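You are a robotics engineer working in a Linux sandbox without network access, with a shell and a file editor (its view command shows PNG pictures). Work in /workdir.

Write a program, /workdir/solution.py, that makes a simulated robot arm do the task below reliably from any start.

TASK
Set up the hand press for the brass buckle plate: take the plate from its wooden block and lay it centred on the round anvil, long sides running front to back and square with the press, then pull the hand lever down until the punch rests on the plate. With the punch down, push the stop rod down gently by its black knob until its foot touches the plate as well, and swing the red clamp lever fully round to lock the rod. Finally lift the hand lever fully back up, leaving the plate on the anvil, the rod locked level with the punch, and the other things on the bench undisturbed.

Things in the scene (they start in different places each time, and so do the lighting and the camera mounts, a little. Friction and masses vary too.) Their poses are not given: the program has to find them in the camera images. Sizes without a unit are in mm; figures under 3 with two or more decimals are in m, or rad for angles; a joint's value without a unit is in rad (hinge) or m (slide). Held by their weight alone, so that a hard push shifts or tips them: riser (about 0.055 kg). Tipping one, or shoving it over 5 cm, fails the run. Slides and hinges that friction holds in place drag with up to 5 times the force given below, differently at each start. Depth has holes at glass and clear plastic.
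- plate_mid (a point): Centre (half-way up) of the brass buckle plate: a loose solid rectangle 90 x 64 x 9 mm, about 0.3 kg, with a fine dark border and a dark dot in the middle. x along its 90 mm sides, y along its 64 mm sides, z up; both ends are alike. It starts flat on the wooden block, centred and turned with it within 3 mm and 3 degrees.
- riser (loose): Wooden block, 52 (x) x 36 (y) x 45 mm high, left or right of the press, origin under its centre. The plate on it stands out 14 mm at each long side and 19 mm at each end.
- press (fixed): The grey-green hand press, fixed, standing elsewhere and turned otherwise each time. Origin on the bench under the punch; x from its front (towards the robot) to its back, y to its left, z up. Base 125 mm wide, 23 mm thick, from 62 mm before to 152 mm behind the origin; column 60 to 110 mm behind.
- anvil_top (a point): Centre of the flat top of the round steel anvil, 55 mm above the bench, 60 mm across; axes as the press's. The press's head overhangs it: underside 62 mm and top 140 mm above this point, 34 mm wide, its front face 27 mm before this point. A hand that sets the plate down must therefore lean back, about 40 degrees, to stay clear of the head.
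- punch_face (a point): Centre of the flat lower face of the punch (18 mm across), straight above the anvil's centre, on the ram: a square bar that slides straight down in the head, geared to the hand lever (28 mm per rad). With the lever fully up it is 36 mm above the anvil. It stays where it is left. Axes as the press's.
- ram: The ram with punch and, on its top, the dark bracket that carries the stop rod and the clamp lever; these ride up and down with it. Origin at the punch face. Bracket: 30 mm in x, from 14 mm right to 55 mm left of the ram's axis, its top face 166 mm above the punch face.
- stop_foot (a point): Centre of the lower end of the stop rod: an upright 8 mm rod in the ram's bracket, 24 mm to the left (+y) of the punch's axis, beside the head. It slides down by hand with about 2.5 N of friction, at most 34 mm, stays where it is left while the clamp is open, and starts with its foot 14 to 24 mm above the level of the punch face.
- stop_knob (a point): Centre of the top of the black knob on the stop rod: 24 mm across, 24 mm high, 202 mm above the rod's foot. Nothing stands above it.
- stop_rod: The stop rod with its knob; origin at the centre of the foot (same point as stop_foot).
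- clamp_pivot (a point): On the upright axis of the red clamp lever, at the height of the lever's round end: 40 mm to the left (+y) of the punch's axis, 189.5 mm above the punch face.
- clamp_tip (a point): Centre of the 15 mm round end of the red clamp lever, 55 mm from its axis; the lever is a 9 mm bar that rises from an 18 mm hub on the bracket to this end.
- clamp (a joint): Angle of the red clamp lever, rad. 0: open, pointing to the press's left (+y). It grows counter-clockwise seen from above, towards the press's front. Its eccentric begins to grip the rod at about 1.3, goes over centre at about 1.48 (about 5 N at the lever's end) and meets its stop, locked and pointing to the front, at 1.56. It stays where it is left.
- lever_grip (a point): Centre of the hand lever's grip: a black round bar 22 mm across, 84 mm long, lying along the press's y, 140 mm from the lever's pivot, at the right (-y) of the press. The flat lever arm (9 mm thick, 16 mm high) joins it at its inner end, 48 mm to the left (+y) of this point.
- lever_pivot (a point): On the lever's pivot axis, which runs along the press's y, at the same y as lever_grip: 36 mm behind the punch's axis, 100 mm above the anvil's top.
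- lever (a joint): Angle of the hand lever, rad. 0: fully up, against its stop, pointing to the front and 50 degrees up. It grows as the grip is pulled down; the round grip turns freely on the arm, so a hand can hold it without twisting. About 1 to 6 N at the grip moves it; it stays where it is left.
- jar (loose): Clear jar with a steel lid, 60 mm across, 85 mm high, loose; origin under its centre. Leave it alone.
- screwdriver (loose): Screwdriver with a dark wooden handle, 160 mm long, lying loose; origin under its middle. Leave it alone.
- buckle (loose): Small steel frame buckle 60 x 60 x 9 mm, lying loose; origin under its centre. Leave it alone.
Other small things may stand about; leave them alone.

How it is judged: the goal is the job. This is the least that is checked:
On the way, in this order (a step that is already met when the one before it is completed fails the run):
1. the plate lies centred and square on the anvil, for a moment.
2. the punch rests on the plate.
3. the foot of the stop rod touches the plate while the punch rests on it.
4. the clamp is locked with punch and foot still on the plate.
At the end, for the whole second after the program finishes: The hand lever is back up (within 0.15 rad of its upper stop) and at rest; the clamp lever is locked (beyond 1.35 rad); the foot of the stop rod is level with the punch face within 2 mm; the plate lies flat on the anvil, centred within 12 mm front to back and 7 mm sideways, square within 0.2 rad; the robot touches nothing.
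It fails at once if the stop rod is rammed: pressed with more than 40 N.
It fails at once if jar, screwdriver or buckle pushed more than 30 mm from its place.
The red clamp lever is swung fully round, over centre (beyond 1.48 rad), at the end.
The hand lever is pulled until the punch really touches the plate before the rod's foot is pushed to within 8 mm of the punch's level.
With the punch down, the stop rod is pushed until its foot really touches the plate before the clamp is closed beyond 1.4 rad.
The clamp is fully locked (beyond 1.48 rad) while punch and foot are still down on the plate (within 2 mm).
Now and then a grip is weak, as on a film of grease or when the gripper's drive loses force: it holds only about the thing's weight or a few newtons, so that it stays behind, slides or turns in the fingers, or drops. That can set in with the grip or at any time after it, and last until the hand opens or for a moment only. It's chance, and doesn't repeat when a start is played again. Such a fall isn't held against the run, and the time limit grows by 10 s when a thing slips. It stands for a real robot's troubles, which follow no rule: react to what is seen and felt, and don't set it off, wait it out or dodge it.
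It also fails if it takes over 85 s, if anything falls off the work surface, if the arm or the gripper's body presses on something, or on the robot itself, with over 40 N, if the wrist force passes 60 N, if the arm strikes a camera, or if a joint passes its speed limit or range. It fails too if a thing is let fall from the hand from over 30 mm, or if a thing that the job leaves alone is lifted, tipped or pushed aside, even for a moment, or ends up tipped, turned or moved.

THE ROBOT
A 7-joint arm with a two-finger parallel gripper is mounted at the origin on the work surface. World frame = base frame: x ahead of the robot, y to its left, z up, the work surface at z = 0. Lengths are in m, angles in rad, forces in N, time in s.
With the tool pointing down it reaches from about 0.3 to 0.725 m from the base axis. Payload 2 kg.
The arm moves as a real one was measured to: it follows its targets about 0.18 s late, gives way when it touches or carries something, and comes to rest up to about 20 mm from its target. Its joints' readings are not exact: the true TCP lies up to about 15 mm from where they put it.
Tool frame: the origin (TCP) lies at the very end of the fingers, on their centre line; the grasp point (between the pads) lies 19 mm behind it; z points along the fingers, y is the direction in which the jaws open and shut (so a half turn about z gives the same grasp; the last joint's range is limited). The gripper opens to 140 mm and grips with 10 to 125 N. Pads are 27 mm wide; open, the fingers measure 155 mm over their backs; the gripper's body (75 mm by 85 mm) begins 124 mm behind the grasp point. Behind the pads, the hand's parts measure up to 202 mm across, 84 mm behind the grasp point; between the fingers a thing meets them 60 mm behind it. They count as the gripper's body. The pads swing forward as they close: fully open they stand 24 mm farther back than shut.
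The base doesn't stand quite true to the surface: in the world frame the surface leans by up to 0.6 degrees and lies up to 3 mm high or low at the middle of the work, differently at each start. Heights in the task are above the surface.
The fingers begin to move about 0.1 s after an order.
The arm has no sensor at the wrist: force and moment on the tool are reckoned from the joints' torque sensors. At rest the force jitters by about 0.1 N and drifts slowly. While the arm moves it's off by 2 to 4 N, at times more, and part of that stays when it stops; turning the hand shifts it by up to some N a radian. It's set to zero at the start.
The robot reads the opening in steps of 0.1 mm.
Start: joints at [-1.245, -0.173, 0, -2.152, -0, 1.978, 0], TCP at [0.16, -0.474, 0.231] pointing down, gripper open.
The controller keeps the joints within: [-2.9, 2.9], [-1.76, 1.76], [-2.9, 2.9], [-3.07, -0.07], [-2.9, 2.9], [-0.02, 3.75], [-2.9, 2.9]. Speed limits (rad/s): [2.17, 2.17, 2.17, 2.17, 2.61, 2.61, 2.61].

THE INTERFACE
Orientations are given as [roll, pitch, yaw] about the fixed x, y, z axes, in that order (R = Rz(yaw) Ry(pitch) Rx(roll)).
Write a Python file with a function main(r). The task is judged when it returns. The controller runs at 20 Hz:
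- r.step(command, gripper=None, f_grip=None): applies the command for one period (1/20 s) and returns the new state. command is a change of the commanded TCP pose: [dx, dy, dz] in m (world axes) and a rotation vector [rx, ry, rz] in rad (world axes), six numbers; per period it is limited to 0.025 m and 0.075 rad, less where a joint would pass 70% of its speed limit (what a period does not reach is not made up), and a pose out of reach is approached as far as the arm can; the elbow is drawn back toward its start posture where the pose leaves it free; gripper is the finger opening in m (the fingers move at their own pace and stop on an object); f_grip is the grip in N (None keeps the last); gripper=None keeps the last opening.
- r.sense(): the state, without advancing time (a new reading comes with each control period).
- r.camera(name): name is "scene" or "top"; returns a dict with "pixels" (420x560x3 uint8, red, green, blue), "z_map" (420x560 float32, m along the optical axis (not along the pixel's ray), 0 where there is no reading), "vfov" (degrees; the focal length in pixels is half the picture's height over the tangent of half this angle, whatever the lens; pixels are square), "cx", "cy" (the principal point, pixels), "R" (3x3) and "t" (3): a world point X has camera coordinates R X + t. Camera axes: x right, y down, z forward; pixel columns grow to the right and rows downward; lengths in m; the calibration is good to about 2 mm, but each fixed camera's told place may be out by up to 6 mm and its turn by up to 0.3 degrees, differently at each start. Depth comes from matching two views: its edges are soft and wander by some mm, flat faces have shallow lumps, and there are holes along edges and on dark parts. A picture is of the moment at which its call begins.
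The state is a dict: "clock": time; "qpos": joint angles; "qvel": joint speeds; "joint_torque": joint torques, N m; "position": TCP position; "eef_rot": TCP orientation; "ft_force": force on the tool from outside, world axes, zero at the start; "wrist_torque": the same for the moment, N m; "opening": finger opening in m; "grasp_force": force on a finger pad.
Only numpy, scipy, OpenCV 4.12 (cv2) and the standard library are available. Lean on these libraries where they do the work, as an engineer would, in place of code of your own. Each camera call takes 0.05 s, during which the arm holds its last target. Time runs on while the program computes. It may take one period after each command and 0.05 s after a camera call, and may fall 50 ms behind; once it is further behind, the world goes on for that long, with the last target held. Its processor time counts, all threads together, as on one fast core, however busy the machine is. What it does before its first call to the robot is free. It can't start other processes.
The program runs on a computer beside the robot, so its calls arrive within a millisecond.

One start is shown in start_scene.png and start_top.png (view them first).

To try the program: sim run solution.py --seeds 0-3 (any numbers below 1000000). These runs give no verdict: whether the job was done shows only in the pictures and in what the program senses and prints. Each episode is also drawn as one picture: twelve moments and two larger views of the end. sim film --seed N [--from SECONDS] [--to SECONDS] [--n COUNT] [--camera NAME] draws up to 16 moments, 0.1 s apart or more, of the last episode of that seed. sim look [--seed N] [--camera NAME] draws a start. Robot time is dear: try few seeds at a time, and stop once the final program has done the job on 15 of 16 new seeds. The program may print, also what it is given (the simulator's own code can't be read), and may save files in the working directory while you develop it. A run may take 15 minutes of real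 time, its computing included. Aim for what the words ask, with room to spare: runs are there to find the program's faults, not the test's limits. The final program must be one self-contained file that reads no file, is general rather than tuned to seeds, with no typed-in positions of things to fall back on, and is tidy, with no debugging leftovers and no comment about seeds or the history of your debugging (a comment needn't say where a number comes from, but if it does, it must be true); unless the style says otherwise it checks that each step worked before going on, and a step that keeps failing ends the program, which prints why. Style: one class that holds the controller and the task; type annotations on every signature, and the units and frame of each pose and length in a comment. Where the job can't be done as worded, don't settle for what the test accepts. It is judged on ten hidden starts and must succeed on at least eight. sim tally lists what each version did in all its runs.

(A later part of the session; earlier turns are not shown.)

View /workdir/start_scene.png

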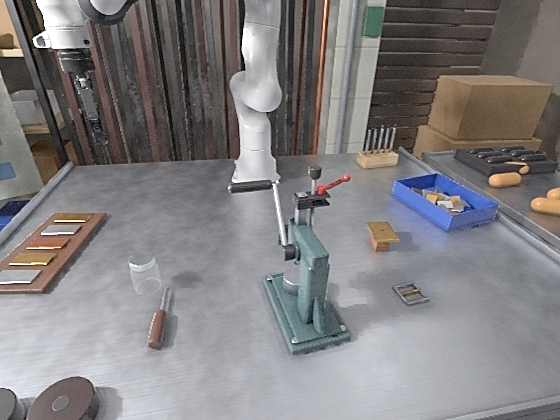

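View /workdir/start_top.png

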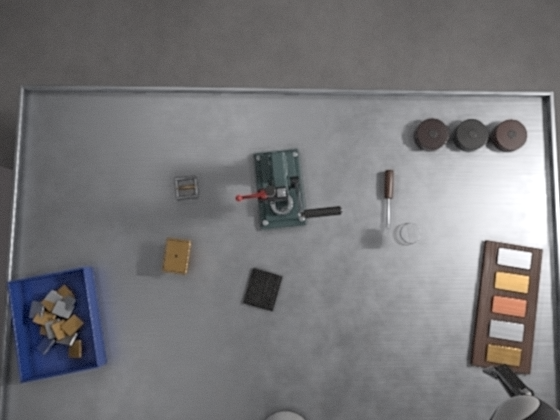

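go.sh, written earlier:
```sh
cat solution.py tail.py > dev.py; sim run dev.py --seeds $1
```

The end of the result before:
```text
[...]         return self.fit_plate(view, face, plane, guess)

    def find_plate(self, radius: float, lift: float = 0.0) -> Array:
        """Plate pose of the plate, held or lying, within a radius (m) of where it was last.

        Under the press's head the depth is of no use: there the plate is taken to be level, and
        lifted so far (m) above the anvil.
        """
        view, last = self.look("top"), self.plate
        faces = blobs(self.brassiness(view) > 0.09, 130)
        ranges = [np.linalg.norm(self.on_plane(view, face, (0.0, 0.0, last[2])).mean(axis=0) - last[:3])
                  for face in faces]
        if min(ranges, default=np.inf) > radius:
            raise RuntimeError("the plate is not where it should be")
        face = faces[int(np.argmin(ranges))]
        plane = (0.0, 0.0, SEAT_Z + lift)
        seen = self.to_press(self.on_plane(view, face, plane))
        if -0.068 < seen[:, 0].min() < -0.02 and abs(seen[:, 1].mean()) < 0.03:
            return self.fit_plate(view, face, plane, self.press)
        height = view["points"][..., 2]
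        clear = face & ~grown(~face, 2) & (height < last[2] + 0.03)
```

```bash
cd /workdir; wc -l solution.py; sed -n 1,330p solution.py
```

```bash
cd /workdir; sed -n 330,900p solution.py
```

```bash
cd /workdir; cat go.sh; cat tail.py; sim tally; ls
```

```text
821 solution.py
"""Set up the hand press: plate on the anvil, punch down, stop rod set and locked, lever up.

Units are m, rad, N and s throughout. Frames:
  world  the robot's base frame, in which it reports its TCP and takes its commands;
  bench  the top camera's idea of the world, levelled so that the bench is z = 0;
  press  origin on the bench under the punch, x to the press's back, y to its left, z up;
  plate  origin at the centre of the plate's top face, x along its long sides, away from the robot;
  tool   origin at the TCP, z along the fingers, y along the jaws' travel.
A hand pose is [x, y, z, yaw, lean] in the bench frame: the TCP, the heading of the tool's x axis,
and the angle by which the hand leans back from pointing straight down.
A plate pose is [x, y, z, yaw, dip] in the bench frame: dip is how far its far end points down.
"""
from __future__ import annotations

from itertools import product
from typing import Any, Callable, Optional

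import cv2
import numpy as np
from scipy.ndimage import label
from scipy.optimize import least_squares
from scipy.spatial.transform import Rotation
from scipy.special import expit

Array = np.ndarray
View = dict[str, Any]  # a picture with its rays and points, bench frame (see PressSetter.look)

# The press, m and rad, press frame.
BASE_CENTRE = np.array([0.045, 0.0])
BASE_HALF = np.array([0.107, 0.0625])
BASE_RIM_Z = 0.018
ANVIL_Z = 0.055
PLATE_HALF = np.array([0.045, 0.032])  # plate frame
PLATE_THICKNESS = 0.009
SEAT_Z = ANVIL_Z + PLATE_THICKNESS  # top of the plate on the anvil
LEVER_PIVOT = np.array([0.036, -0.088, 0.155])
LEVER_LENGTH = 0.140
LEVER_ARM_SIDE = 0.048  # the lever's arm lies so far to the left of the grip's centre
LEVER_RISE = np.radians(50.0)
LEVER_DOWN = (ANVIL_Z + 0.036 - SEAT_Z) / 0.028  # lever angle with the punch on the plate
GRIP_RADIUS = 0.011
KNOB_DOWN = np.array([0.0, 0.024, SEAT_Z + 0.202])  # knob's top with the foot on the plate
CLAMP_PIVOT = np.array([0.0, 0.040, SEAT_Z + 0.1895])  # with the punch on the plate
CLAMP_LENGTH = 0.055
CLAMP_TOUCH = np.array([0.015, 0.052, -0.012])  # from the pivot to a TCP touching the open clamp's end
CLAMP_OVER_CENTRE = 1.48
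CLAMP_STOP = 1.56
OVERHEAD_Z = 0.345  # a TCP at this height clears the whole press

# The hand, m and rad.
PAD_HALF = np.array([0.0135, 0.0075])  # half section of the shut fingertips, tool frame
GRASP_DEPTH = 0.019  # grasp point behind the TCP
LEAN = 0.61  # keeps the hand clear of the press's head
LIFT = 0.013  # the plate passes this high over the anvil
PLATE_OPENING = 0.092  # jaws' opening round the plate
LEVER_OPENING = 0.06  # jaws' opening round the lever's grip
GRIP_FORCE = 60.0  # N

# The controller.
PERIOD = 0.05  # s
UNDONE = np.array([1.0, 0.93, 0.79, 0.58, 0.35, 0.16, 0.04])  # share of a step still to come, by age
ACCELERATION = 1.0  # m/s^2
GAIN = 0.25  # share of the pose error made up in each period
BUMP_FORCE = 25.0  # N that stop a free move
TRIES = 4


def wrap(angle: float, period: float = 2 * np.pi) -> float:
    """The angle (rad) folded into half a period either side of zero."""
    return (angle + period / 2) % period - period / 2


def turn(yaw: float) -> Array:
    """Rotation matrix for a yaw (rad) about z."""
    return Rotation.from_euler("z", yaw).as_matrix()


def hand_rotation(pose: Array) -> Rotation:
    """Tool-to-bench rotation of a hand pose."""
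    return Rotation.from_euler("xyz", [np.pi, -pose[4], pose[3]])


def outline_distance(points: Array, pose: Array, half: Array) -> Array:
    """Signed distance (m) of points [x, y] from a rectangle at pose [x, y, yaw], same frame."""
    local = (points - pose[:2]) @ turn(pose[2])[:2, :2]
    return (np.abs(local) - half).max(axis=-1)


def rectangle_around(points: Array) -> tuple[Array, Array]:
    """Pose [x, y, yaw] and half sizes, long side first, of the least rectangle round points (m)."""
    centre, size, degrees = cv2.minAreaRect((points[:, :2] * 1e3).astype(np.float32))
    yaw = wrap(np.radians(degrees + 90 * (size[1] > size[0])), np.pi)
    return np.array([centre[0] / 1e3, centre[1] / 1e3, yaw]), np.sort(size)[::-1] / 2e3


def fit_plane(points: Array, bands: tuple[float, ...]) -> Array:
    """[a, b, c] of z = a x + b y + c, refitted to the points within each band (m) in turn."""
    design = np.c_[points[:, :2], np.ones(len(points))]
    plane = np.linalg.lstsq(design, points[:, 2], rcond=None)[0]
    for band in bands:
        near = np.abs(design @ plane - points[:, 2]) < band
        plane = np.linalg.lstsq(design[near], points[near, 2], rcond=None)[0]
    return plane


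def grown(mask: Array, pixels: int) -> Array:
    """The mask, dilated."""
    return cv2.dilate(mask.astype(np.uint8), np.ones((2 * pixels + 1,) * 2, np.uint8)) > 0


def blobs(mask: Array, least: int) -> list[Array]:
    """The mask's connected parts of at least so many pixels, largest first."""
    _, labels, stats, _ = cv2.connectedComponentsWithStats(mask.astype(np.uint8))
    order = 1 + np.argsort(-stats[1:, cv2.CC_STAT_AREA])
    return [labels == i for i in order if stats[i, cv2.CC_STAT_AREA] >= least]


class PressSetter:
    """Perception, arm controller and task. A step that does not work raises RuntimeError."""

    def __init__(self, robot: Any) -> None:
        self.robot = robot
        self.state: dict[str, Any] = robot.sense()
        self.cameras: dict[str, View] = {}
        self.bench_rotation = Rotation.identity()  # bench to world
        self.bench_origin = np.zeros(3)  # m, world frame
        self.tcp_offset = np.zeros(3)  # m, bench frame: TCP as seen less TCP as read
        self.press = np.zeros(3)  # [x, y, yaw], m and rad, bench frame
        self.target = self.hand()  # hand pose being asked for
        self.sent = np.zeros((len(UNDONE), 6))  # latest commands first, m and rad, bench frame
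        self.least_opening = -1.0  # m; jaws that shut further than this have lost their load
        self.plate: Optional[Array] = None  # plate pose when last seen or felt
        self.brass_hue = 0.4  # least (green - blue) / (red - blue) of brass; wood has less
        self.obstacles = np.zeros((0, 2))  # [x, y] of all that stands on the bench, m, bench frame

    # ---------------------------------------------------------------- frames

    def tcp(self) -> Array:
        """The TCP, m, bench frame."""
        read = self.bench_rotation.inv().apply(self.state["position"] - self.bench_origin)
        return read + self.tcp_offset

    def tool_rotation(self) -> Rotation:
        """Tool-to-bench rotation."""
        return self.bench_rotation.inv() * Rotation.from_euler("xyz", self.state["eef_rot"])

    def hand(self) -> Array:
        """The present hand pose."""
        _, pitch, yaw = self.tool_rotation().as_euler("xyz")
        return np.r_[self.tcp(), yaw, -pitch]

    def force(self) -> Array:
        """Outside force on the tool, N, bench frame."""
        return self.bench_rotation.inv().apply(self.state["ft_force"])

    def from_press(self, point: Any) -> Array:
        """Points (m) from the press frame to the bench frame."""
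        return np.asarray(point) @ turn(self.press[2]).T + [*self.press[:2], 0.0]

    def to_press(self, point: Array) -> Array:
        """Points (m) from the bench frame to the press frame."""
        return (point - [*self.press[:2], 0.0]) @ turn(self.press[2])

    def at_press(self, point: Any, yaw: float = 0.0, lean: float = 0.0) -> Array:
        """Hand pose for a TCP (m) and yaw (rad) given in the press frame."""
        return np.r_[self.from_press(point), self.press[2] + yaw, lean]

    # ------------------------------------------------------------ perception

    def calibrate(self, name: str) -> None:
        """Level a camera's pose, and balance its colours, on the bench's surface."""
        shot = self.robot.camera(name)
        rows, columns = shot["z_map"].shape
        focal = rows / 2 / np.tan(np.radians(shot["vfov"]) / 2)
        v, u = np.mgrid[:rows, :columns]
        rays = np.dstack([(u - shot["cx"]) / focal, (v - shot["cy"]) / focal, np.ones(u.shape)])
        eye = -shot["R"].T @ shot["t"]
        points = eye + (rays * shot["z_map"][..., None])[::2, ::2] @ shot["R"]
        x, y, z = np.moveaxis(points, -1, 0)
        surface = (np.abs(z) < 0.025) & (x > 0.3) & (x < 0.85) & (np.abs(y) < 0.45)
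        if surface.sum() < 1000:
            raise RuntimeError(f"the {name} camera does not see the bench")
        a, b, c = fit_plane(points[surface], (0.008, 0.005, 0.004))
        tilt, origin = Rotation.from_rotvec([b, -a, 0.0]), np.array([0.0, 0.0, c])
        rotation = shot["R"] @ tilt.as_matrix()  # bench to camera
        grey = np.median(shot["pixels"][::2, ::2][surface], axis=0)
        self.cameras[name] = {
            "rotation": rotation, "eye": tilt.inv().apply(eye - origin), "rays": rays @ rotation,
            "focal": focal, "centre": np.array([shot["cx"], shot["cy"]]),
            "balance": (grey.mean() / grey).astype(np.float32)}
        if name == "top":
            self.bench_rotation, self.bench_origin = tilt, origin

    def look(self, name: str, frames: int = 3) -> View:
        """The mean of some pictures: colour shares, depth (m) and points (m, bench frame).

        Depth and points are NaN where there is no reading.
        """
        shots = [self.robot.camera(name) for _ in range(frames)]
        camera = self.cameras[name]
        depths = np.array([shot["z_map"] for shot in shots])
        count = (depths > 0).sum(axis=0)
        depth = np.where(2 * count > frames, depths.sum(axis=0) / np.maximum(count, 1), np.nan)
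        colour = sum(shot["pixels"].astype(np.float32) for shot in shots) / frames
        colour *= camera["balance"]
        return {**camera, "depth": depth,
                "shares": colour / (colour @ np.ones(3, np.float32) + 15)[..., None],
                "points": camera["eye"] + camera["rays"] * depth[..., None]}

    @staticmethod
    def project(view: View, points: Array) -> Array:
        """Pixels [column, row] of points (m, bench frame)."""
        local = (points - view["eye"]) @ view["rotation"].T
        return local[..., :2] / local[..., 2:] * view["focal"] + view["centre"]

    @staticmethod
    def on_plane(view: View, mask: Array, plane: Any) -> Array:
        """Where the mask's rays meet the plane z = a x + b y + c, m, bench frame."""
        normal = np.array([-plane[0], -plane[1], 1.0])
        rays = view["rays"][mask]
        return view["eye"] + rays * ((plane[2] - view["eye"] @ normal) / (rays @ normal))[:, None]

    def fit_base(self, view: View, guess: Array) -> Array:
        """Pose [x, y, yaw] (bench frame) of the centre of the press's base, from its rim's step."""
        height = view["points"][..., 2]
        points = view["points"][(height < 0.03) & ~grown(height > 0.035, 3)]
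        points = points[np.abs(outline_distance(points[:, :2], guess, BASE_HALF)) < 0.022]
        for softness in (0.004, 0.0018):
            fit = least_squares(
                lambda pose: points[:, 2] - BASE_RIM_Z * expit(
                    -outline_distance(points[:, :2], pose, BASE_HALF) / softness),
                guess, loss="soft_l1", f_scale=0.002, x_scale=[1.0, 1.0, 10.0])
            guess = fit.x
        if len(points) < 500 or np.median(np.abs(fit.fun)) > 0.004:
            raise RuntimeError("the green thing in view does not fit the press's base")
        return guess

    def find_press(self) -> None:
        """Locate the press from the top, and shift the scene camera to agree on its place."""
        for name in ("top", "scene"):
            self.calibrate(name)
        top = self.look("top")
        red, green, blue = np.moveaxis(top["shares"], -1, 0)
        paint = (green - red > 0.025) & (blue < 1.15 * green) & ~(top["points"][..., 2] < -0.02)
        parts = blobs(grown(paint, 2), 1000)
        if not parts:
            raise RuntimeError("the press is not in view")
        guess, _ = rectangle_around(self.on_plane(top, parts[0] & paint, (0, 0, BASE_RIM_Z)))
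        base = self.fit_base(top, guess)
        self.press = np.r_[base[:2] - turn(base[2])[:2, :2] @ BASE_CENTRE, base[2]]
        self.cameras["scene"]["eye"][:2] += (base - self.fit_base(self.look("scene"), base))[:2]
        height = cv2.medianBlur(np.nan_to_num(top["points"][..., 2], nan=1.0).astype(np.float32), 5)
        self.obstacles = self.on_plane(top, height > 0.004, (0.0, 0.0, 0.0))[::4, :2]
        self.target = self.hand()

    def brassiness(self, view: View) -> Array:
        """How yellow each pixel is; about zero for grey things."""
        red, green, blue = np.moveaxis(view["shares"], -1, 0)
        return np.where(green - blue > self.brass_hue * (red - blue), red - blue, 0.0)

    def fit_plate(self, view: View, face: Array, plane: Any, guess: Array) -> Array:
        """Plate pose from the visible part (pixel mask) of its top face, which lies in the plane.

        The guess is [x, y, yaw], bench frame. Pixels of things in front of the plate are ignored,
        except along its outline, where only the raised lever's arm is allowed for.
        """
        brass = self.brassiness(view)
        lever = LEVER_PIVOT + [0.0, LEVER_ARM_SIDE, 0.0] + np.outer(
            [0.0, LEVER_LENGTH], [-np.cos(LEVER_RISE), 0.0, np.sin(LEVER_RISE)])
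        ends = np.rint(16 * self.project(view, self.from_press(lever))).astype(int).tolist()
        near = grown(face, 5) & (cv2.line(np.zeros(face.shape, np.uint8), *ends, 1, 5, shift=4) == 0)
        points = self.on_plane(view, near, plane)
        share = np.clip(brass[near] / np.median(brass[face]), 0.0, 1.0)
        hidden = grown(view["points"][..., 2] > points[:, 2].max() + 0.012, 2)[near]
        fit = np.r_[guess, 0.0]  # the last is how far the colour bleeds beyond the outline, m

        def misfit(trial: Array, use: Array, softness: float) -> Array:
            outside = outline_distance(points[use, :2], trial, PLATE_HALF) - trial[3]
            return np.r_[expit(-outside / softness) - share[use], trial[3] / 0.002]

        for softness in (0.004, 0.002, 0.002):
            rim = grown(face, 2)[near] & (outline_distance(points[:, :2], fit, PLATE_HALF) > -0.002)
            inner = outline_distance(points[:, :2], fit, PLATE_HALF) < -0.002
            use = (face[near] & ~(hidden & inner & (share < 0.9))) | rim | ~hidden
            fit = least_squares(misfit, fit, args=(use, softness), loss="soft_l1", f_scale=0.3,
                                x_scale=[1.0, 1.0, 20.0, 1.0]).x
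        x, y, yaw, _ = fit
        dip = -np.arctan(plane[0] * np.cos(yaw) + plane[1] * np.sin(yaw))
        self.plate = np.array([x, y, np.dot(plane, [x, y, 1.0]), yaw, dip])
        return self.plate

    def find_new_plate(self) -> Array:
        """Plate pose of the one brass thing of the plate's size within reach; learns its hue."""
        view = self.look("top")
        found = []
        for face in blobs(self.brassiness(view) > 0.09, 350):
            heights = view["points"][face & ~grown(~face, 2) & np.isfinite(view["depth"]), 2]
            if len(heights) < 100:
                continue
            plane = (0.0, 0.0, np.median(heights))
            guess, half = rectangle_around(self.on_plane(view, face, plane))
            misfit = np.abs(half - PLATE_HALF).max()
            if misfit < 0.008 and np.hypot(*guess[:2]) < 0.75:
                found.append((misfit, face, plane, guess))
        if not found:
            raise RuntimeError("the plate is not in view")
        _, face, plane, guess = min(found, key=lambda item: item[0])
        red, green, blue = np.median(view["shares"][face], axis=0)
        self.brass_hue = (green - blue) / (red - blue) - 0.13
        return self.fit_plate(view, face, plane, guess)

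    def find_plate(self, radius: float, lift: float = 0.0) -> Array:
        """Plate pose of the plate, held or lying, within a radius (m) of where it was last.

        Under the press's head the depth is of no use: there the plate is taken to be level, and
        lifted so far (m) above the anvil.
        """
        view, last = self.look("top"), self.plate
        faces = blobs(self.brassiness(view) > 0.09, 130)
        ranges = [np.linalg.norm(self.on_plane(view, face, (0.0, 0.0, last[2])).mean(axis=0) - last[:3])
                  for face in faces]
        if min(ranges, default=np.inf) > radius:
            raise RuntimeError("the plate is not where it should be")
        face = faces[int(np.argmin(ranges))]
        plane = (0.0, 0.0, SEAT_Z + lift)
        seen = self.to_press(self.on_plane(view, face, plane))
        if -0.068 < seen[:, 0].min() < -0.02 and abs(seen[:, 1].mean()) < 0.03:
            return self.fit_plate(view, face, plane, self.press)
        height = view["points"][..., 2]
        clear = face & ~grown(~face, 2) & (height < last[2] + 0.03)
```

```text
        clear = face & ~grown(~face, 2) & (height < last[2] + 0.03)
        if clear.sum() < 60:
            raise RuntimeError("too little of the plate is in view")
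        plane = fit_plane(view["points"][clear], (0.008, 0.004))
        guess, half = rectangle_around(self.on_plane(view, face, plane))
        if half[0] < 0.038:
            guess[2] = last[3]
        return self.fit_plate(view, face, plane, guess)

    def find_fingertips(self) -> None:
        """Correct the TCP's reading by where the scene camera sees the shut fingertips."""
        view = self.look("scene")
        self.tick()
        tcp, rotation = self.tcp(), self.tool_rotation().as_matrix()
        low, high = np.r_[-PAD_HALF, -0.05], np.r_[PAD_HALF, 0.0]
        corners = tcp + np.array(list(product(*zip(low, high)))) @ rotation.T
        distance = (tcp - view["eye"]) @ view["rotation"][2]
        behind = view["depth"] - distance
        solid = (np.abs(behind) < 0.04) - (behind > 0.05).astype(np.float32)

        # Match the fingertips' silhouette, in a patch magnified about the TCP.
        zoom, half, reach = 4, 70, 64
        pixel = self.project(view, tcp)
        warp = np.c_[zoom * np.eye(2), half + reach - zoom * pixel]
        patch = cv2.warpAffine(cv2.GaussianBlur(solid, (0, 0), 1.0), warp, (2 * (half + reach) + 1,) * 2)
        outline = np.rint(half + zoom * (self.project(view, corners) - pixel)).astype(np.int32)
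        shape = cv2.fillConvexPoly(np.zeros((2 * half + 1,) * 2, np.uint8), cv2.convexHull(outline), 1)
        template = (2.0 * shape - grown(shape, 4 * zoom)).astype(np.float32)
        template *= cv2.circle(np.zeros_like(shape), (half, half), half, 1, -1)
        _, score, _, peak = cv2.minMaxLoc(cv2.matchTemplate(patch, template, cv2.TM_CCORR))
        shift = np.r_[(np.array(peak) - reach) / zoom * distance / view["focal"], 0.0] @ view["rotation"]

        # Then their distance, from the rays that enter the fingertips' box there.
        window = np.s_[max(int(pixel[1]) - 45, 0):int(pixel[1]) + 30,
                       max(int(pixel[0]) - 35, 0):int(pixel[0]) + 35]
        eye, rays = (view["eye"] - tcp - shift) @ rotation, view["rays"][window] @ rotation
        slabs = np.sort([(low * [1, 1, 0.6] - eye) / rays, (high - eye) / rays], axis=0)
        entry, leave = slabs[0].max(axis=-1), slabs[1].min(axis=-1)
        gaps = (view["depth"][window] - entry)[~grown(entry > leave, 1) & (solid[window] > 0)]
        if score < 0.3 * np.abs(template).sum() or len(gaps) < 10:
            raise RuntimeError("the fingertips are not in view")
        self.correct_tcp(shift + np.median(gaps) / distance * (tcp + shift - view["eye"]))

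    def correct_tcp(self, shift: Array) -> None:
        """Note that the TCP really lies so far (m, bench frame) from where it was thought to be."""
        self.tcp_offset += shift
        self.target = self.target + [*shift, 0.0, 0.0]

    def find_lever(self) -> float:
        """The hand lever's angle (rad), from the scene camera's points on its grip."""
        view = self.look("scene", 2)
        points = view["points"][np.isfinite(view["depth"])]
        arm = self.to_press(points) - LEVER_PIVOT
        near = (np.abs(arm[:, 1]) < 0.035) & (np.abs(np.hypot(arm[:, 0], arm[:, 2]) - LEVER_LENGTH) < 0.016)
        sight = points[near] - view["eye"]
        axis = points[near] + 0.8 * GRIP_RADIUS * sight / np.linalg.norm(sight, axis=1)[:, None]
        angles = self.lever_angle(axis)
        angles = angles[(angles > -0.2) & (angles < 1.45)]
        if len(angles) < 40:
            raise RuntimeError("the hand lever is not in view")
        return float(np.median(angles))

    def find_clamp(self) -> float:
        """The clamp lever's angle (rad) while the punch is down, from its red end."""
        view = self.look("scene", 2)
        redness = np.minimum(view["shares"][..., 0] - view["shares"][..., 1], 0.06)
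        angles = np.arange(-0.2, 2.0, 0.005)
        # The ball's upper half stands clear of the bar.
        tips = CLAMP_PIVOT + [0.0, 0.0, 0.003] + CLAMP_LENGTH * np.c_[-np.sin(angles), np.cos(angles), 0 * angles]
        pixels = self.project(view, self.from_press(tips)).astype(np.float32)
        score = cv2.remap(cv2.GaussianBlur(redness, (0, 0), 1.5), pixels[None], None, cv2.INTER_LINEAR)[0]
        if score.max() < 0.035:
            raise RuntimeError("the clamp lever is not in view")
        runs, _ = label(score > 0.6 * score.max())
        return float(np.average(angles, weights=(runs == runs[score.argmax()]) * (score - 0.6 * score.max())))

    # ------------------------------------------------------------ controller

    def tick(self, target: Optional[Array] = None, steer: Optional[Array] = None,
             opening: Optional[float] = None, grip: Optional[float] = None) -> None:
        """Run one period towards a hand pose, with the jaws' opening (m) and grip (N).

        steer (3 x 3, bench frame) projects onto the directions in which the position error is
        made up; without it the arm is left to give way, in orientation too.
        """
        target = self.target if target is None else target
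        command = np.r_[target[:3] - self.target[:3],
                        (hand_rotation(target) * hand_rotation(self.target).inv()).as_rotvec()]
        if steer is not None:
            error = np.r_[self.target[:3] - self.tcp(),
                          (hand_rotation(self.target) * self.tool_rotation().inv()).as_rotvec()]
            error -= UNDONE @ self.sent
            command += GAIN * np.r_[steer @ np.clip(error[:3], -0.02, 0.02), np.clip(error[3:], -0.05, 0.05)]
        self.state = self.robot.step(self.bench_rotation.apply(command.reshape(2, 3)).ravel(),
                                     gripper=opening, f_grip=grip)
        self.sent = np.vstack([command, self.sent[:-1]])
        self.target = target.copy()
        if self.state["opening"] < self.least_opening:
            self.least_opening = -1.0
            raise RuntimeError("the load has slipped out of the fingers")

    def move(self, goal: Array, speed: float = 0.3, turn_speed: float = 0.9,
             opening: Optional[float] = None) -> None:
        """Move straight to a hand pose at a mean speed (m/s, rad/s), backing off from a bump."""
        start, limit = self.target.copy(), max(BUMP_FORCE, np.linalg.norm(self.force()) + 5.0)
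        way = goal[:3] - start[:3]
        length = np.linalg.norm(way)
        duration = max(length / speed, np.sqrt(6 * length / ACCELERATION),
                       np.linalg.norm(goal[3:] - start[3:]) / turn_speed, PERIOD)
        across = np.eye(3) - np.outer(way, way) / max(length, 0.01) ** 2
        phase, passed = 0.0, []
        while phase < 1.0:
            # Near the end of joint 5's range, leave the elbow time to swing out and relieve it.
            pace = np.clip((2.8 - abs(self.state["qpos"][4])) / 0.4, 0.25, 1.0)
            phase = min(phase + pace * PERIOD / duration, 1.0)
            passed.append(self.target)
            self.tick(start + (goal - start) * phase ** 2 * (3 - 2 * phase), across, opening)
            if np.linalg.norm(self.force()) > limit:
                for pose in passed[:-12:-1]:
                    self.tick(pose)
                raise RuntimeError("the hand bumped into something")

    def settle(self, tolerance: float) -> None:
        """Wait until the hand rests within a tolerance (m) of its target."""
        calm = 0
        for count in range(50):
            before = self.tcp()
            self.tick(steer=np.eye(3) * (count > 2))
            error = np.linalg.norm(self.tcp() - self.target[:3])
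            twist = (hand_rotation(self.target) * self.tool_rotation().inv()).magnitude()
            still = np.linalg.norm(self.tcp() - before) < 0.0005
            calm = calm + 1 if error < tolerance and twist < 6 * tolerance and still else 0
            if calm == 2:
                return
        if error > tolerance + 0.004:
            raise RuntimeError("the hand does not reach its pose")

    def jaws(self, opening: float, grip: Optional[float] = None) -> float:
        """Set the opening (m) and grip (N), wait for the fingers, and return the opening reached."""
        self.least_opening = -1.0
        for count in range(30):
            before = self.state["opening"]
            self.tick(opening=opening, grip=grip)
            if count >= 3 and abs(self.state["opening"] - before) < 0.0003:
                break
        return self.state["opening"]

    def grip(self, width: float, thing: str) -> None:
        """Close gently on a thing of that width (m), and watch from then on that it stays in the jaws."""
        for opening in np.arange(self.state["opening"], width - 0.004, -0.004):
            self.tick(opening=opening, grip=GRIP_FORCE)
        if not width - 0.011 < self.jaws(width - 0.02, GRIP_FORCE) < width + 0.006:
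            raise RuntimeError(f"the fingers did not close on the {thing}")
        self.least_opening = width - 0.015

    def push(self, path: Callable[[float], tuple[Array, Array]], travel: Callable[[Array], float],
             end: float, window: tuple[float, float], speeds: tuple[float, float],
             forces: tuple[float, float], guided: bool = False) -> bool:
        """Push along a path until something stops the hand near its end; return whether it did.

        For a distance (m) along the path, path gives the hand pose and the direction of the push
        (bench frame); travel gives that distance for a TCP. The hand slows from the first speed
        (m/s) to the second towards the end. A stop counts within the window (m before, m beyond)
        round the end, once the hand stands still while the load rises by the first force (N); the
        push ends in any case at the second. A guided hand is led by what it holds; any other is
        steered along the path.
        """
        resting, place = self.force(), travel(self.target[:3])
        trail = []
        while True:
            reached = travel(self.tcp())
            pose, ahead = path(reached)
            load = (resting - self.force()) @ ahead
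            trail.append((reached, load))
            still = len(trail) > 4 and reached - trail[-5][0] < 0.0006
            rise = load - min(then for where, then in trail if where > reached - 0.005)
            spent = load > forces[1] or place - reached > 0.1
            stopped = reached > end - window[0] and ((still and rise > forces[0]) or spent)
            if stopped or spent or reached > end + window[1]:
                return stopped
            place += PERIOD * np.clip(2.5 * (end - reached), speeds[1], speeds[0])
            pose[:3] += (place - reached) * ahead
            self.tick(pose, None if guided else np.eye(3) - np.outer(ahead, ahead))

    def relax(self) -> None:
        """Draw the target back to the blocked hand, so that it does not spring when freed."""
        lead = self.target[:3] - self.tcp()
        length = np.linalg.norm(lead)
        for _ in range(int(length / 0.004) - 1):
            self.tick(self.target - np.r_[0.004 * lead / length, 0.0, 0.0])

    def push_down(self, height: float, window: tuple[float, float], speeds: tuple[float, float],
                  forces: tuple[float, float]) -> bool:
        """Push straight down until stopped with the TCP near a height (m); see push."""
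        start = self.target.copy()
        return self.push(lambda depth: (np.r_[start[:2], -depth, start[3:]], np.array([0.0, 0.0, -1.0])),
                         lambda tcp: -tcp[2], -height, window, speeds, forces)

    def shifted(self, shift: Any) -> Array:
        """The target hand pose, shifted (m) along its own heading, to its left and up."""
        return self.target + [*turn(self.target[3]) @ shift, 0.0, 0.0]

    def insist(self, step: Callable[[], None], recover: Callable[[], None]) -> None:
        """Do a step, recovering and trying again if it fails; give up if it keeps failing."""
        for attempt in range(TRIES):
            try:
                if attempt:
                    recover()
                return step()
            except RuntimeError as reason:
                if attempt == TRIES - 1:
                    raise
                print(f"Trying again: {reason}.")

    # ------------------------------------------------------------- the plate

    def reach_plate(self) -> None:
        """Bring the leaning hand from its start to over the plate, and see where it really is.

        The wrist is near a singularity when the hand leans towards the robot's base, so the hand
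        leans while turned well aside, and only then turns to the plate.
        """
        plate = self.find_new_plate()
        bearing = np.arctan2(plate[1], plate[0])
        askew = bearing + np.copysign(max(0.9, abs(plate[3] - bearing)), -bearing)
        hover = np.r_[plate[:3] + turn(plate[3]) @ [-0.025, 0.0, 0.055], plate[3], LEAN]
        if plate[1] * self.target[1] < 0:
            # Cross with the arm stretched out, which keeps the elbow upright.
            out = 0.6 * np.array([np.cos(bearing), np.sin(bearing)])
            self.move(np.array([0.58, -0.1, OVERHEAD_Z + 0.04, askew, 0.0]), opening=0.0)
            self.move(np.r_[out, OVERHEAD_Z + 0.04, askew, 0.0])
            self.move(np.r_[out, 0.16, askew, LEAN], turn_speed=0.45)
        else:
            self.move(np.r_[hover[:3], askew, LEAN], turn_speed=0.7, opening=0.0)
        self.move(hover, turn_speed=0.5)
        self.settle(0.008)
        self.find_fingertips()

    def pick_plate(self) -> Array:
        """Grip and lift the plate; return its top's centre from the TCP (m, plate frame)."""
        plate = self.plate
        yaw = self.target[3] + wrap(plate[3] - self.target[3], np.pi)
        dip = plate[4] * np.cos(yaw - plate[3]) if abs(plate[4]) > 0.12 else 0.0
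        lean = np.clip(LEAN - dip, 0.35, 0.8)
        on_bench = plate[2] < 0.022
        on_anvil = np.linalg.norm(self.to_press(plate[:3])[:2]) < 0.03
        held = np.array([0.0 if on_bench else 0.02 if on_anvil else 0.009, 0.0, 0.005 if on_bench else 0.012])
        grasp = np.r_[plate[:3] - turn(yaw) @ held, yaw, lean]
        over = grasp + [*turn(yaw) @ [-0.06 if on_anvil else -0.016, 0.0, 0.0], 0.0, 0.0]
        over[2] = self.target[2]
        self.move(over, 0.15, 0.4, opening=PLATE_OPENING)
        if on_bench:
            # The pads reach only the plate's edge, so feel for the bench and close along it.
            self.move(grasp + [0.0, 0.0, 0.016, 0.0, 0.0], 0.1)
            self.settle(0.004)
            found = self.push_down(grasp[2] - 0.004, (0.012, 0.012), (0.02, 0.02), (4.0, 7.0))
            self.move(np.r_[self.target[:2], self.tcp()[2] + 0.002, self.target[3:]])
            if not found:
                raise RuntimeError("the fingers did not find the bench beside the plate")
        else:
            self.move(grasp, 0.07)
            self.settle(0.003)
        self.grip(2 * PLATE_HALF[1], "plate")
        self.move(self.shifted([0.0, 0.0, LIFT if on_anvil else 0.06 if on_bench else 0.035]), 0.07)
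        return held

    def carry_plate(self, held: Array) -> None:
        """Bring the plate, held as pick_plate returned, before the anvil."""
        front = self.at_press(np.array([-0.105, 0.0, SEAT_Z + LIFT]) - held, lean=LEAN)
        if np.linalg.norm(front[:2] - self.target[:2]) > 0.13:
            # A slow pass close to the base swings the elbow out, away from the wrist's singularity.
            bearing = np.arctan2(front[1], front[0])
            yaw = bearing - np.copysign(0.08, self.state["qpos"][4])
            self.move(np.array([0.46 * np.cos(bearing), 0.46 * np.sin(bearing), 0.085, yaw, LEAN]), 0.095, 0.4)
        self.move(front, 0.06, 0.25)
        self.settle(0.008)

    def aim_plate(self, held: Array) -> Array:
        """See how the plate really lies in the hand; return the hand pose that seats it."""
        self.plate = np.r_[self.tcp() + turn(self.press[2]) @ held, self.press[2], 0.0]
        plate = self.find_plate(0.05)
        self.tick()
        hand = self.hand()
        seen = (plate[:3] - hand[:3]) @ turn(hand[3])
        dip = plate[4] if abs(plate[4]) > 0.08 else 0.0
        if not -0.1 < dip < 0.22 or np.linalg.norm((seen - held)[::2]) > 0.018:
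            raise RuntimeError("the plate has shifted in the fingers")
        # The jaws centre the plate, so what it seems to lie off to the side is the TCP's error.
        self.correct_tcp(turn(hand[3])[:, 1] * seen[1])
        levelled = Rotation.from_euler("y", -dip).apply(seen * [1.0, 0.0, 1.0])
        seat = self.at_press([0.0, 0.0, SEAT_Z] - levelled, hand[3] - plate[3], LEAN + dip)
        if dip:
            self.move(np.r_[self.target[:2], seat[2] + LIFT, seat[3:]], 0.06, 0.3)
        return seat

    def seat_plate(self, seat: Array) -> None:
        """Slide the plate under the punch, centre it by sight, and lower it to the seating hand pose."""
        above = seat + [0.0, 0.0, LIFT, 0.0, 0.0]
        self.move(above, 0.06)
        self.settle(0.008)
        self.plate = np.r_[self.from_press([0.0, 0.0, SEAT_Z]), self.press[2], 0.0]
        plate = self.find_plate(0.05, self.tcp()[2] - seat[2])
        self.tick()
        error = (plate[:2] - self.press[:2]) - (self.tcp() - seat[:3])[:2]
        if np.linalg.norm(error) > 0.015:
            raise RuntimeError("the plate has shifted in the fingers")
        self.correct_tcp(np.r_[error, 0.0])
        # The yaw seen of so little of the plate is no better than the earlier one: take their mean.
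        above[3] -= wrap(plate[3] - self.press[2], np.pi) / 2
        self.move(above)
        self.settle(0.0025)
        if not self.push_down(seat[2], (0.005, 0.008), (0.02, 0.02), (3.5, 9.0)):
            raise RuntimeError("the plate did not come to rest on the anvil")

    def leave_plate(self) -> None:
        """Let go of the plate, draw back, and check how it lies on the anvil."""
        self.jaws(PLATE_OPENING)
        self.move(self.at_press([-0.095, 0.0, 0.11], lean=LEAN), 0.11)
        plate = self.find_plate(0.05)
        error = np.r_[self.to_press(plate[:3]) - [0.0, 0.0, SEAT_Z], wrap(plate[3] - self.press[2], np.pi)]
        if np.any(np.abs(error) > [0.008, 0.005, 0.002, 0.13]):
            raise RuntimeError("the plate does not lie centred and square on the anvil")
        print(f"Plate on the anvil, off by {1e3 * error[0]:.1f} mm, {1e3 * error[1]:.1f} mm and {error[3]:.2f} rad.")

    def load_plate(self) -> None:
        """Move the plate from where it was last seen to the anvil."""
        held = self.pick_plate()
        self.carry_plate(held)
        self.seat_plate(self.aim_plate(held))
        self.leave_plate()

    def lay_down(self) -> None:
        """Lay a badly held plate on the nearest clear piece of bench."""
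        side = np.sign(self.state["qpos"][4])
        spots = np.array([[radius * np.cos(bearing), radius * np.sin(bearing)] for radius, bearing in product(
            np.arange(0.44, 0.53, 0.02), -side * np.arange(0.0, 0.6, 0.04))])
        room = np.linalg.norm(spots[:, None] - self.obstacles, axis=-1).min(axis=1)
        cost = np.linalg.norm(spots - self.target[:2], axis=1) + 10 * np.maximum(0.09 - room, 0.0)
        spot = np.r_[spots[cost.argmin()], 0.02, self.target[3], LEAN]
        # Drawing back on the way down lays a hanging plate flat, as it turns in a light grip.
        self.move(spot + [*turn(spot[3]) @ [0.03, 0.0, 0.06], 0.0, 0.0], 0.12)
        self.tick(grip=10.0)
        self.move(spot + [*turn(spot[3]) @ [-0.02, 0.0, 0.0], 0.0, 0.0], 0.06)
        self.push_down(0.005, (0.02, 0.01), (0.03, 0.025), (4.0, 10.0))
        self.relax()
        self.jaws(PLATE_OPENING)

    def recover_plate(self) -> None:
        """Get the hand free and out of the way, and find the plate again."""
        self.relax()
        if self.least_opening < 0:
            self.jaws(PLATE_OPENING)
        place = self.to_press(self.tcp())
        if place[0] > -0.09 and abs(place[1]) < 0.06:
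            self.move(self.at_press([-0.115, 0.0, max(place[2], SEAT_Z)], lean=LEAN), 0.08)
        if self.least_opening > 0:
            self.lay_down()
        self.plate = np.r_[self.tcp()[:2], SEAT_Z, self.target[3], 0.0]
        self.move(self.shifted([-0.03, 0.0, max(0.11 - self.target[2], 0.0)]), 0.12)
        self.settle(0.015)
        self.find_plate(0.45)

    # ------------------------------------------------------------- the press

    def stand_hand_up(self) -> None:
        """Take the leaning hand up from the anvil, turned aside to spare the wrist, and upright."""
        aside = np.copysign(0.55, self.state["qpos"][4])
        self.move(self.at_press([-0.14, 0.0, 0.25], aside, 0.5), 0.12, 0.4, opening=0.0)
        self.move(self.at_press([-0.13, -0.05, OVERHEAD_Z]), 0.2, 0.65)

    def rise(self) -> None:
        """Go straight up, clear of the press."""
        self.move(np.r_[self.target[:2], max(self.target[2], OVERHEAD_Z), self.target[3:]])

    def cross_to(self, pose: Array, opening: float) -> None:
        """Cross above the press to over a hand pose, setting the opening (m)."""
        self.move(np.r_[pose[:2], OVERHEAD_Z, pose[3:]], turn_speed=0.95, opening=opening)

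    def sight_over(self, pose: Array) -> None:
        """Stop over a hand pose with the fingers shut, and see where they really are."""
        self.cross_to(pose, 0.0)
        self.settle(0.015)
        self.find_fingertips()

    def back_off(self) -> None:
        """Let go of whatever is held and go up."""
        self.relax()
        if self.state["opening"] > 0.005 or self.least_opening > 0:
            self.jaws(LEVER_OPENING)
        self.rise()

    def lever_angle(self, grip: Array) -> Array:
        """Lever angles (rad) that put the grip nearest to points (m, bench frame)."""
        arm = self.to_press(grip) - LEVER_PIVOT
        return LEVER_RISE - np.arctan2(arm[..., 2], -arm[..., 0])

    def at_lever(self, angle: float) -> Array:
        """Hand pose that holds the grip from above at a lever angle (rad)."""
        rise = LEVER_RISE - angle
        grip = LEVER_PIVOT + LEVER_LENGTH * np.array([-np.cos(rise), 0.0, np.sin(rise)])
        return self.at_press(grip - [0.0, 0.0, GRASP_DEPTH], -np.pi / 2)

    def swing_lever(self, goal: float) -> None:
        """Take the grip and swing the lever until it stops at the goal angle (rad)."""
        sense = 1.0 if goal > 0 else -1.0

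        def path(arc: float) -> tuple[Array, Array]:
            angle = sense * arc / LEVER_LENGTH
            downwards = [-np.sin(LEVER_RISE - angle), 0.0, -np.cos(LEVER_RISE - angle)]
            return self.at_lever(angle), sense * turn(self.press[2]) @ downwards

        def travel(tcp: Array) -> float:
            return sense * LEVER_LENGTH * self.lever_angle(tcp + [0.0, 0.0, GRASP_DEPTH])

        grasp = self.at_lever(self.find_lever())
        self.cross_to(grasp, LEVER_OPENING)
        self.move(grasp, 0.2)
        self.settle(0.004)
        self.grip(2 * GRIP_RADIUS, "lever's grip")
        stopped = self.push(path, travel, sense * LEVER_LENGTH * goal, (0.010, 0.020),
                            (0.09, 0.03), (8.0, 30.0), guided=True)
        self.relax()
        self.jaws(LEVER_OPENING)
        self.rise()
        angle = self.find_lever()
        if not stopped or abs(angle - goal) > 0.06:
            raise RuntimeError(f"the hand lever was left at {angle:.2f} rad, not against its stop")
        print(f"Hand lever stopped at {angle:.2f} rad.")

    def set_rod(self) -> None:
        """Push the stop rod down with the shut fingertips until its foot stands on the plate."""
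        above = self.at_press(KNOB_DOWN + [0.0, 0.0, 0.034], -np.pi / 2)
        self.sight_over(above)
        self.move(above, 0.1)
        self.settle(0.004)
        stopped = self.push_down(KNOB_DOWN[2], (0.005, 0.006), (0.035, 0.03), (8.0, 24.0))
        self.relax()
        gap = self.tcp()[2] - KNOB_DOWN[2]
        self.move(above, 0.1)
        if not stopped:
            raise RuntimeError("the stop rod did not come to rest on the plate")
        print(f"Stop rod stopped {1e3 * gap:.1f} mm from its expected height.")

    def at_clamp(self, angle: float) -> Array:
        """Hand pose with the flat of the shut fingers behind the clamp's end at its angle (rad)."""
        return self.at_press(CLAMP_PIVOT + turn(angle) @ CLAMP_TOUCH, angle - np.pi / 2)

    def lock_clamp(self) -> None:
        """Sweep the clamp lever round to its stop with the shut fingers."""

        def path(arc: float) -> tuple[Array, Array]:
            angle = arc / CLAMP_LENGTH
            return self.at_clamp(angle), -turn(self.press[2] + angle)[:, 0]

        def travel(tcp: Array) -> float:
            x, y, _ = self.to_press(tcp) - CLAMP_PIVOT
            return CLAMP_LENGTH * (np.arctan2(-x, y) + np.arctan2(*CLAMP_TOUCH[:2]))

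        start = self.at_clamp(self.find_clamp() - 0.25)
        self.move(np.r_[start[:2], self.target[2], start[3:]], 0.15, opening=0.0)
        self.move(start, 0.1)
        self.settle(0.004)
        stopped = self.push(path, travel, CLAMP_LENGTH * CLAMP_STOP, (0.004, 0.008), (0.045, 0.035), (9.0, 28.0))
        self.relax()
        self.move(self.shifted([0.0, 0.012, 0.0]), 0.1)
        self.rise()
        angle = self.find_clamp()
        if not stopped or angle < CLAMP_OVER_CENTRE:
            raise RuntimeError(f"the clamp lever was left at {angle:.2f} rad, not locked")
        print(f"Clamp locked at {angle:.2f} rad.")

    def run(self) -> None:
        """Do the whole job."""
        self.find_press()
        self.reach_plate()
        self.insist(self.load_plate, self.recover_plate)
        self.stand_hand_up()
        self.insist(lambda: self.sight_over(self.at_lever(0.0)), self.back_off)
        self.insist(lambda: self.swing_lever(LEVER_DOWN), self.back_off)
        self.insist(self.set_rod, self.back_off)
        self.insist(self.lock_clamp, self.back_off)
        self.insist(lambda: self.swing_lever(0.0), self.back_off)
        self.settle(0.015)


def main(r: Any) -> None:
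    """Entry point."""
    try:
        PressSetter(r).run()
        print("The press is set up.")
    except RuntimeError as reason:
        print(f"Stopped: {reason}.")
```

```text
cat solution.py ${2:-nofaults.py} tail.py > dev.py; sim run dev.py --seeds $1

# ---- dev recorder
import pickle as _pk, os as _os, traceback as _tb
_main=main
class _Rec:
    def __init__(s,r): s.r=r;s.log=[];s.pics=[];s.t=0;s.ev=[]
    g=.14;n=0;done=False
    def fault(s,g):
        if g is not None:s.g=g
        P=_me[0];k='%.0f'%(P.press[0]*200)+'_%.0f'%(P.press[1]*50)
        F=[f for xy,f in FAULTS if np.hypot(*(P.press[:2]*1e3-xy))<4]
        if not F: return g
        cond,op,n=F[0]
        if not s.done and cond(P,P.to_press(P.tcp())): s.done=True;s.n=n;print('[%.1f] INJECT'%s.t)
        if s.n>0: s.n-=1;return op
        return s.g
    def sense(s): return s.r.sense()
    def step(s,c,gripper=None,f_grip=None):
        gripper=s.fault(gripper)
        st=s.r.step(c,gripper=gripper,f_grip=f_grip);s.log.append(dict(st,cmd=np.array(c),tgt=_me[0].target.copy(),hand=_me[0].hand()));s.t=st['clock'];return st
    def camera(s,n):
        c=s.r.camera(n);s.pics.append((n,s.t,dict(c,z_map=(np.minimum(c['z_map'],3)*2e4).astype(np.uint16)) if len(s.pics)<50 else None));return c
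_me=[]
def _wrap(name):
    f=getattr(PressSetter,name)
    def g(self,*a,**k):
        if not _me:_me.append(self)
        rec=self.robot;n0=len(rec.pics);snap=dict(state=self.state,off=self.tcp_offset.copy(),t=rec.t)
        try: out=f(self,*a,**k)
        except RuntimeError as e:
            rec.ev.append((name,a,n0,snap,str(e)));print('[%.1f] %s !! %s'%(rec.t,name,e));raise
        if name.startswith('find'): rec.ev.append((name,a,n0,snap,out))
        x=np.round(self.tcp_offset*1e3,1) if name=='find_fingertips' else np.round(self.press,3) if name=='find_press' else np.round(out,3) if isinstance(out,(float,np.ndarray)) else out
        if name=='push': x=(out,'off-end mm %.1f'%(1e3*(a[1](self.tcp())-a[2])))
        if name=='find_plate': x=(np.round(1e3*self.to_press(out[:3]),1),np.round(1e3*(out[:3]-self.tcp())@turn(self.hand()[3]),1),round(float(out[3]-self.press[2]),3),round(float(out[4]),3))
        print('[%.1f] %s'%(rec.t,name),x if x is not None else np.round(self.state['qpos'],2));return out
    setattr(PressSetter,name,g)
for _n in dir(PressSetter):
    if _n.startswith('find') or _n in('push','pick_plate','seat_plate','recover_plate','swing_lever','set_rod','lock_clamp','lay_down'): _wrap(_n)
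def main(r):
    np.set_printoptions(suppress=True,linewidth=200)
    rec=_Rec(r)
    try:_main(rec)
    except Exception: print(_tb.format_exc())
    Q=np.array([s['qpos'] for s in rec.log]);print('qmin',Q.min(0).round(2),'qmax',Q.max(0).round(2))
    k='%.0f_%.0f'%tuple(_me[0].press[:2]*1e3);print('file',k)
    _pk.dump((rec.log,rec.pics,rec.ev,_me[0].press),open('data/r_%s.pkl'%k,'wb'))
version 1, cap.py: 8 runs, on seeds 0-7; peak wrist force 0 N, highest fall 0 mm, largest shift of a thing to be left alone 0 mm
version 2, ex1.py: 1 runs, on seeds 0; peak wrist force 29 N, highest fall 0 mm, largest shift of a thing to be left alone 0 mm
version 3, dev.py: 2 runs, on seeds 0,5; peak wrist force 6 N, highest fall 0 mm, largest shift of a thing to be left alone 0 mm
version 4, dev.py: 2 runs, on seeds 0,5; peak wrist force 22 N, highest fall 0 mm, largest shift of a thing to be left alone 0 mm
version 5, dev.py: 4 runs, on seeds 1-4; peak wrist force 18 N, highest fall 0 mm, largest shift of a thing to be left alone 0 mm
version 6, dev.py: 4 runs, on seeds 2-3,6-7; peak wrist force 34 N, highest fall 56 mm, largest shift of a thing to be left alone 1 mm
version 7, dev.py: 4 runs, on seeds 1,4,6-7; peak wrist force 34 N, highest fall 51 mm, largest shift of a thing to be left alone 0 mm
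version 8, dev.py: 2 runs, on seeds 6-7; peak wrist force 6 N, highest fall 0 mm, largest shift of a thing to be left alone 0 mm
version 9, dev.py: 3 runs, on seeds 1,4,6; peak wrist force 27 N, highest fall 40 mm, largest shift of a thing to be left alone 9 mm
version 10, dev.py: 2 runs, on seeds 2,4; peak wrist force 14 N, highest fall 15 mm, largest shift of a thing to be left alone 9 mm
The program as it stands hasn't run.
cap.py
cv.py
data
dev.py
ex1.py
faults.py
fits.pkl
go.sh
idn.py
kin.py
lg.py
m.png
m2.png
m_scene.png
m_top.png
nofaults.py
off.py
p1.py
pics
pv.py
rel_612.png
rel_620.png
solution.py
start_scene.png
start_top.png
t.py
t2.py
t3.py
tA.py
tail.py
ts.py
v.py
```

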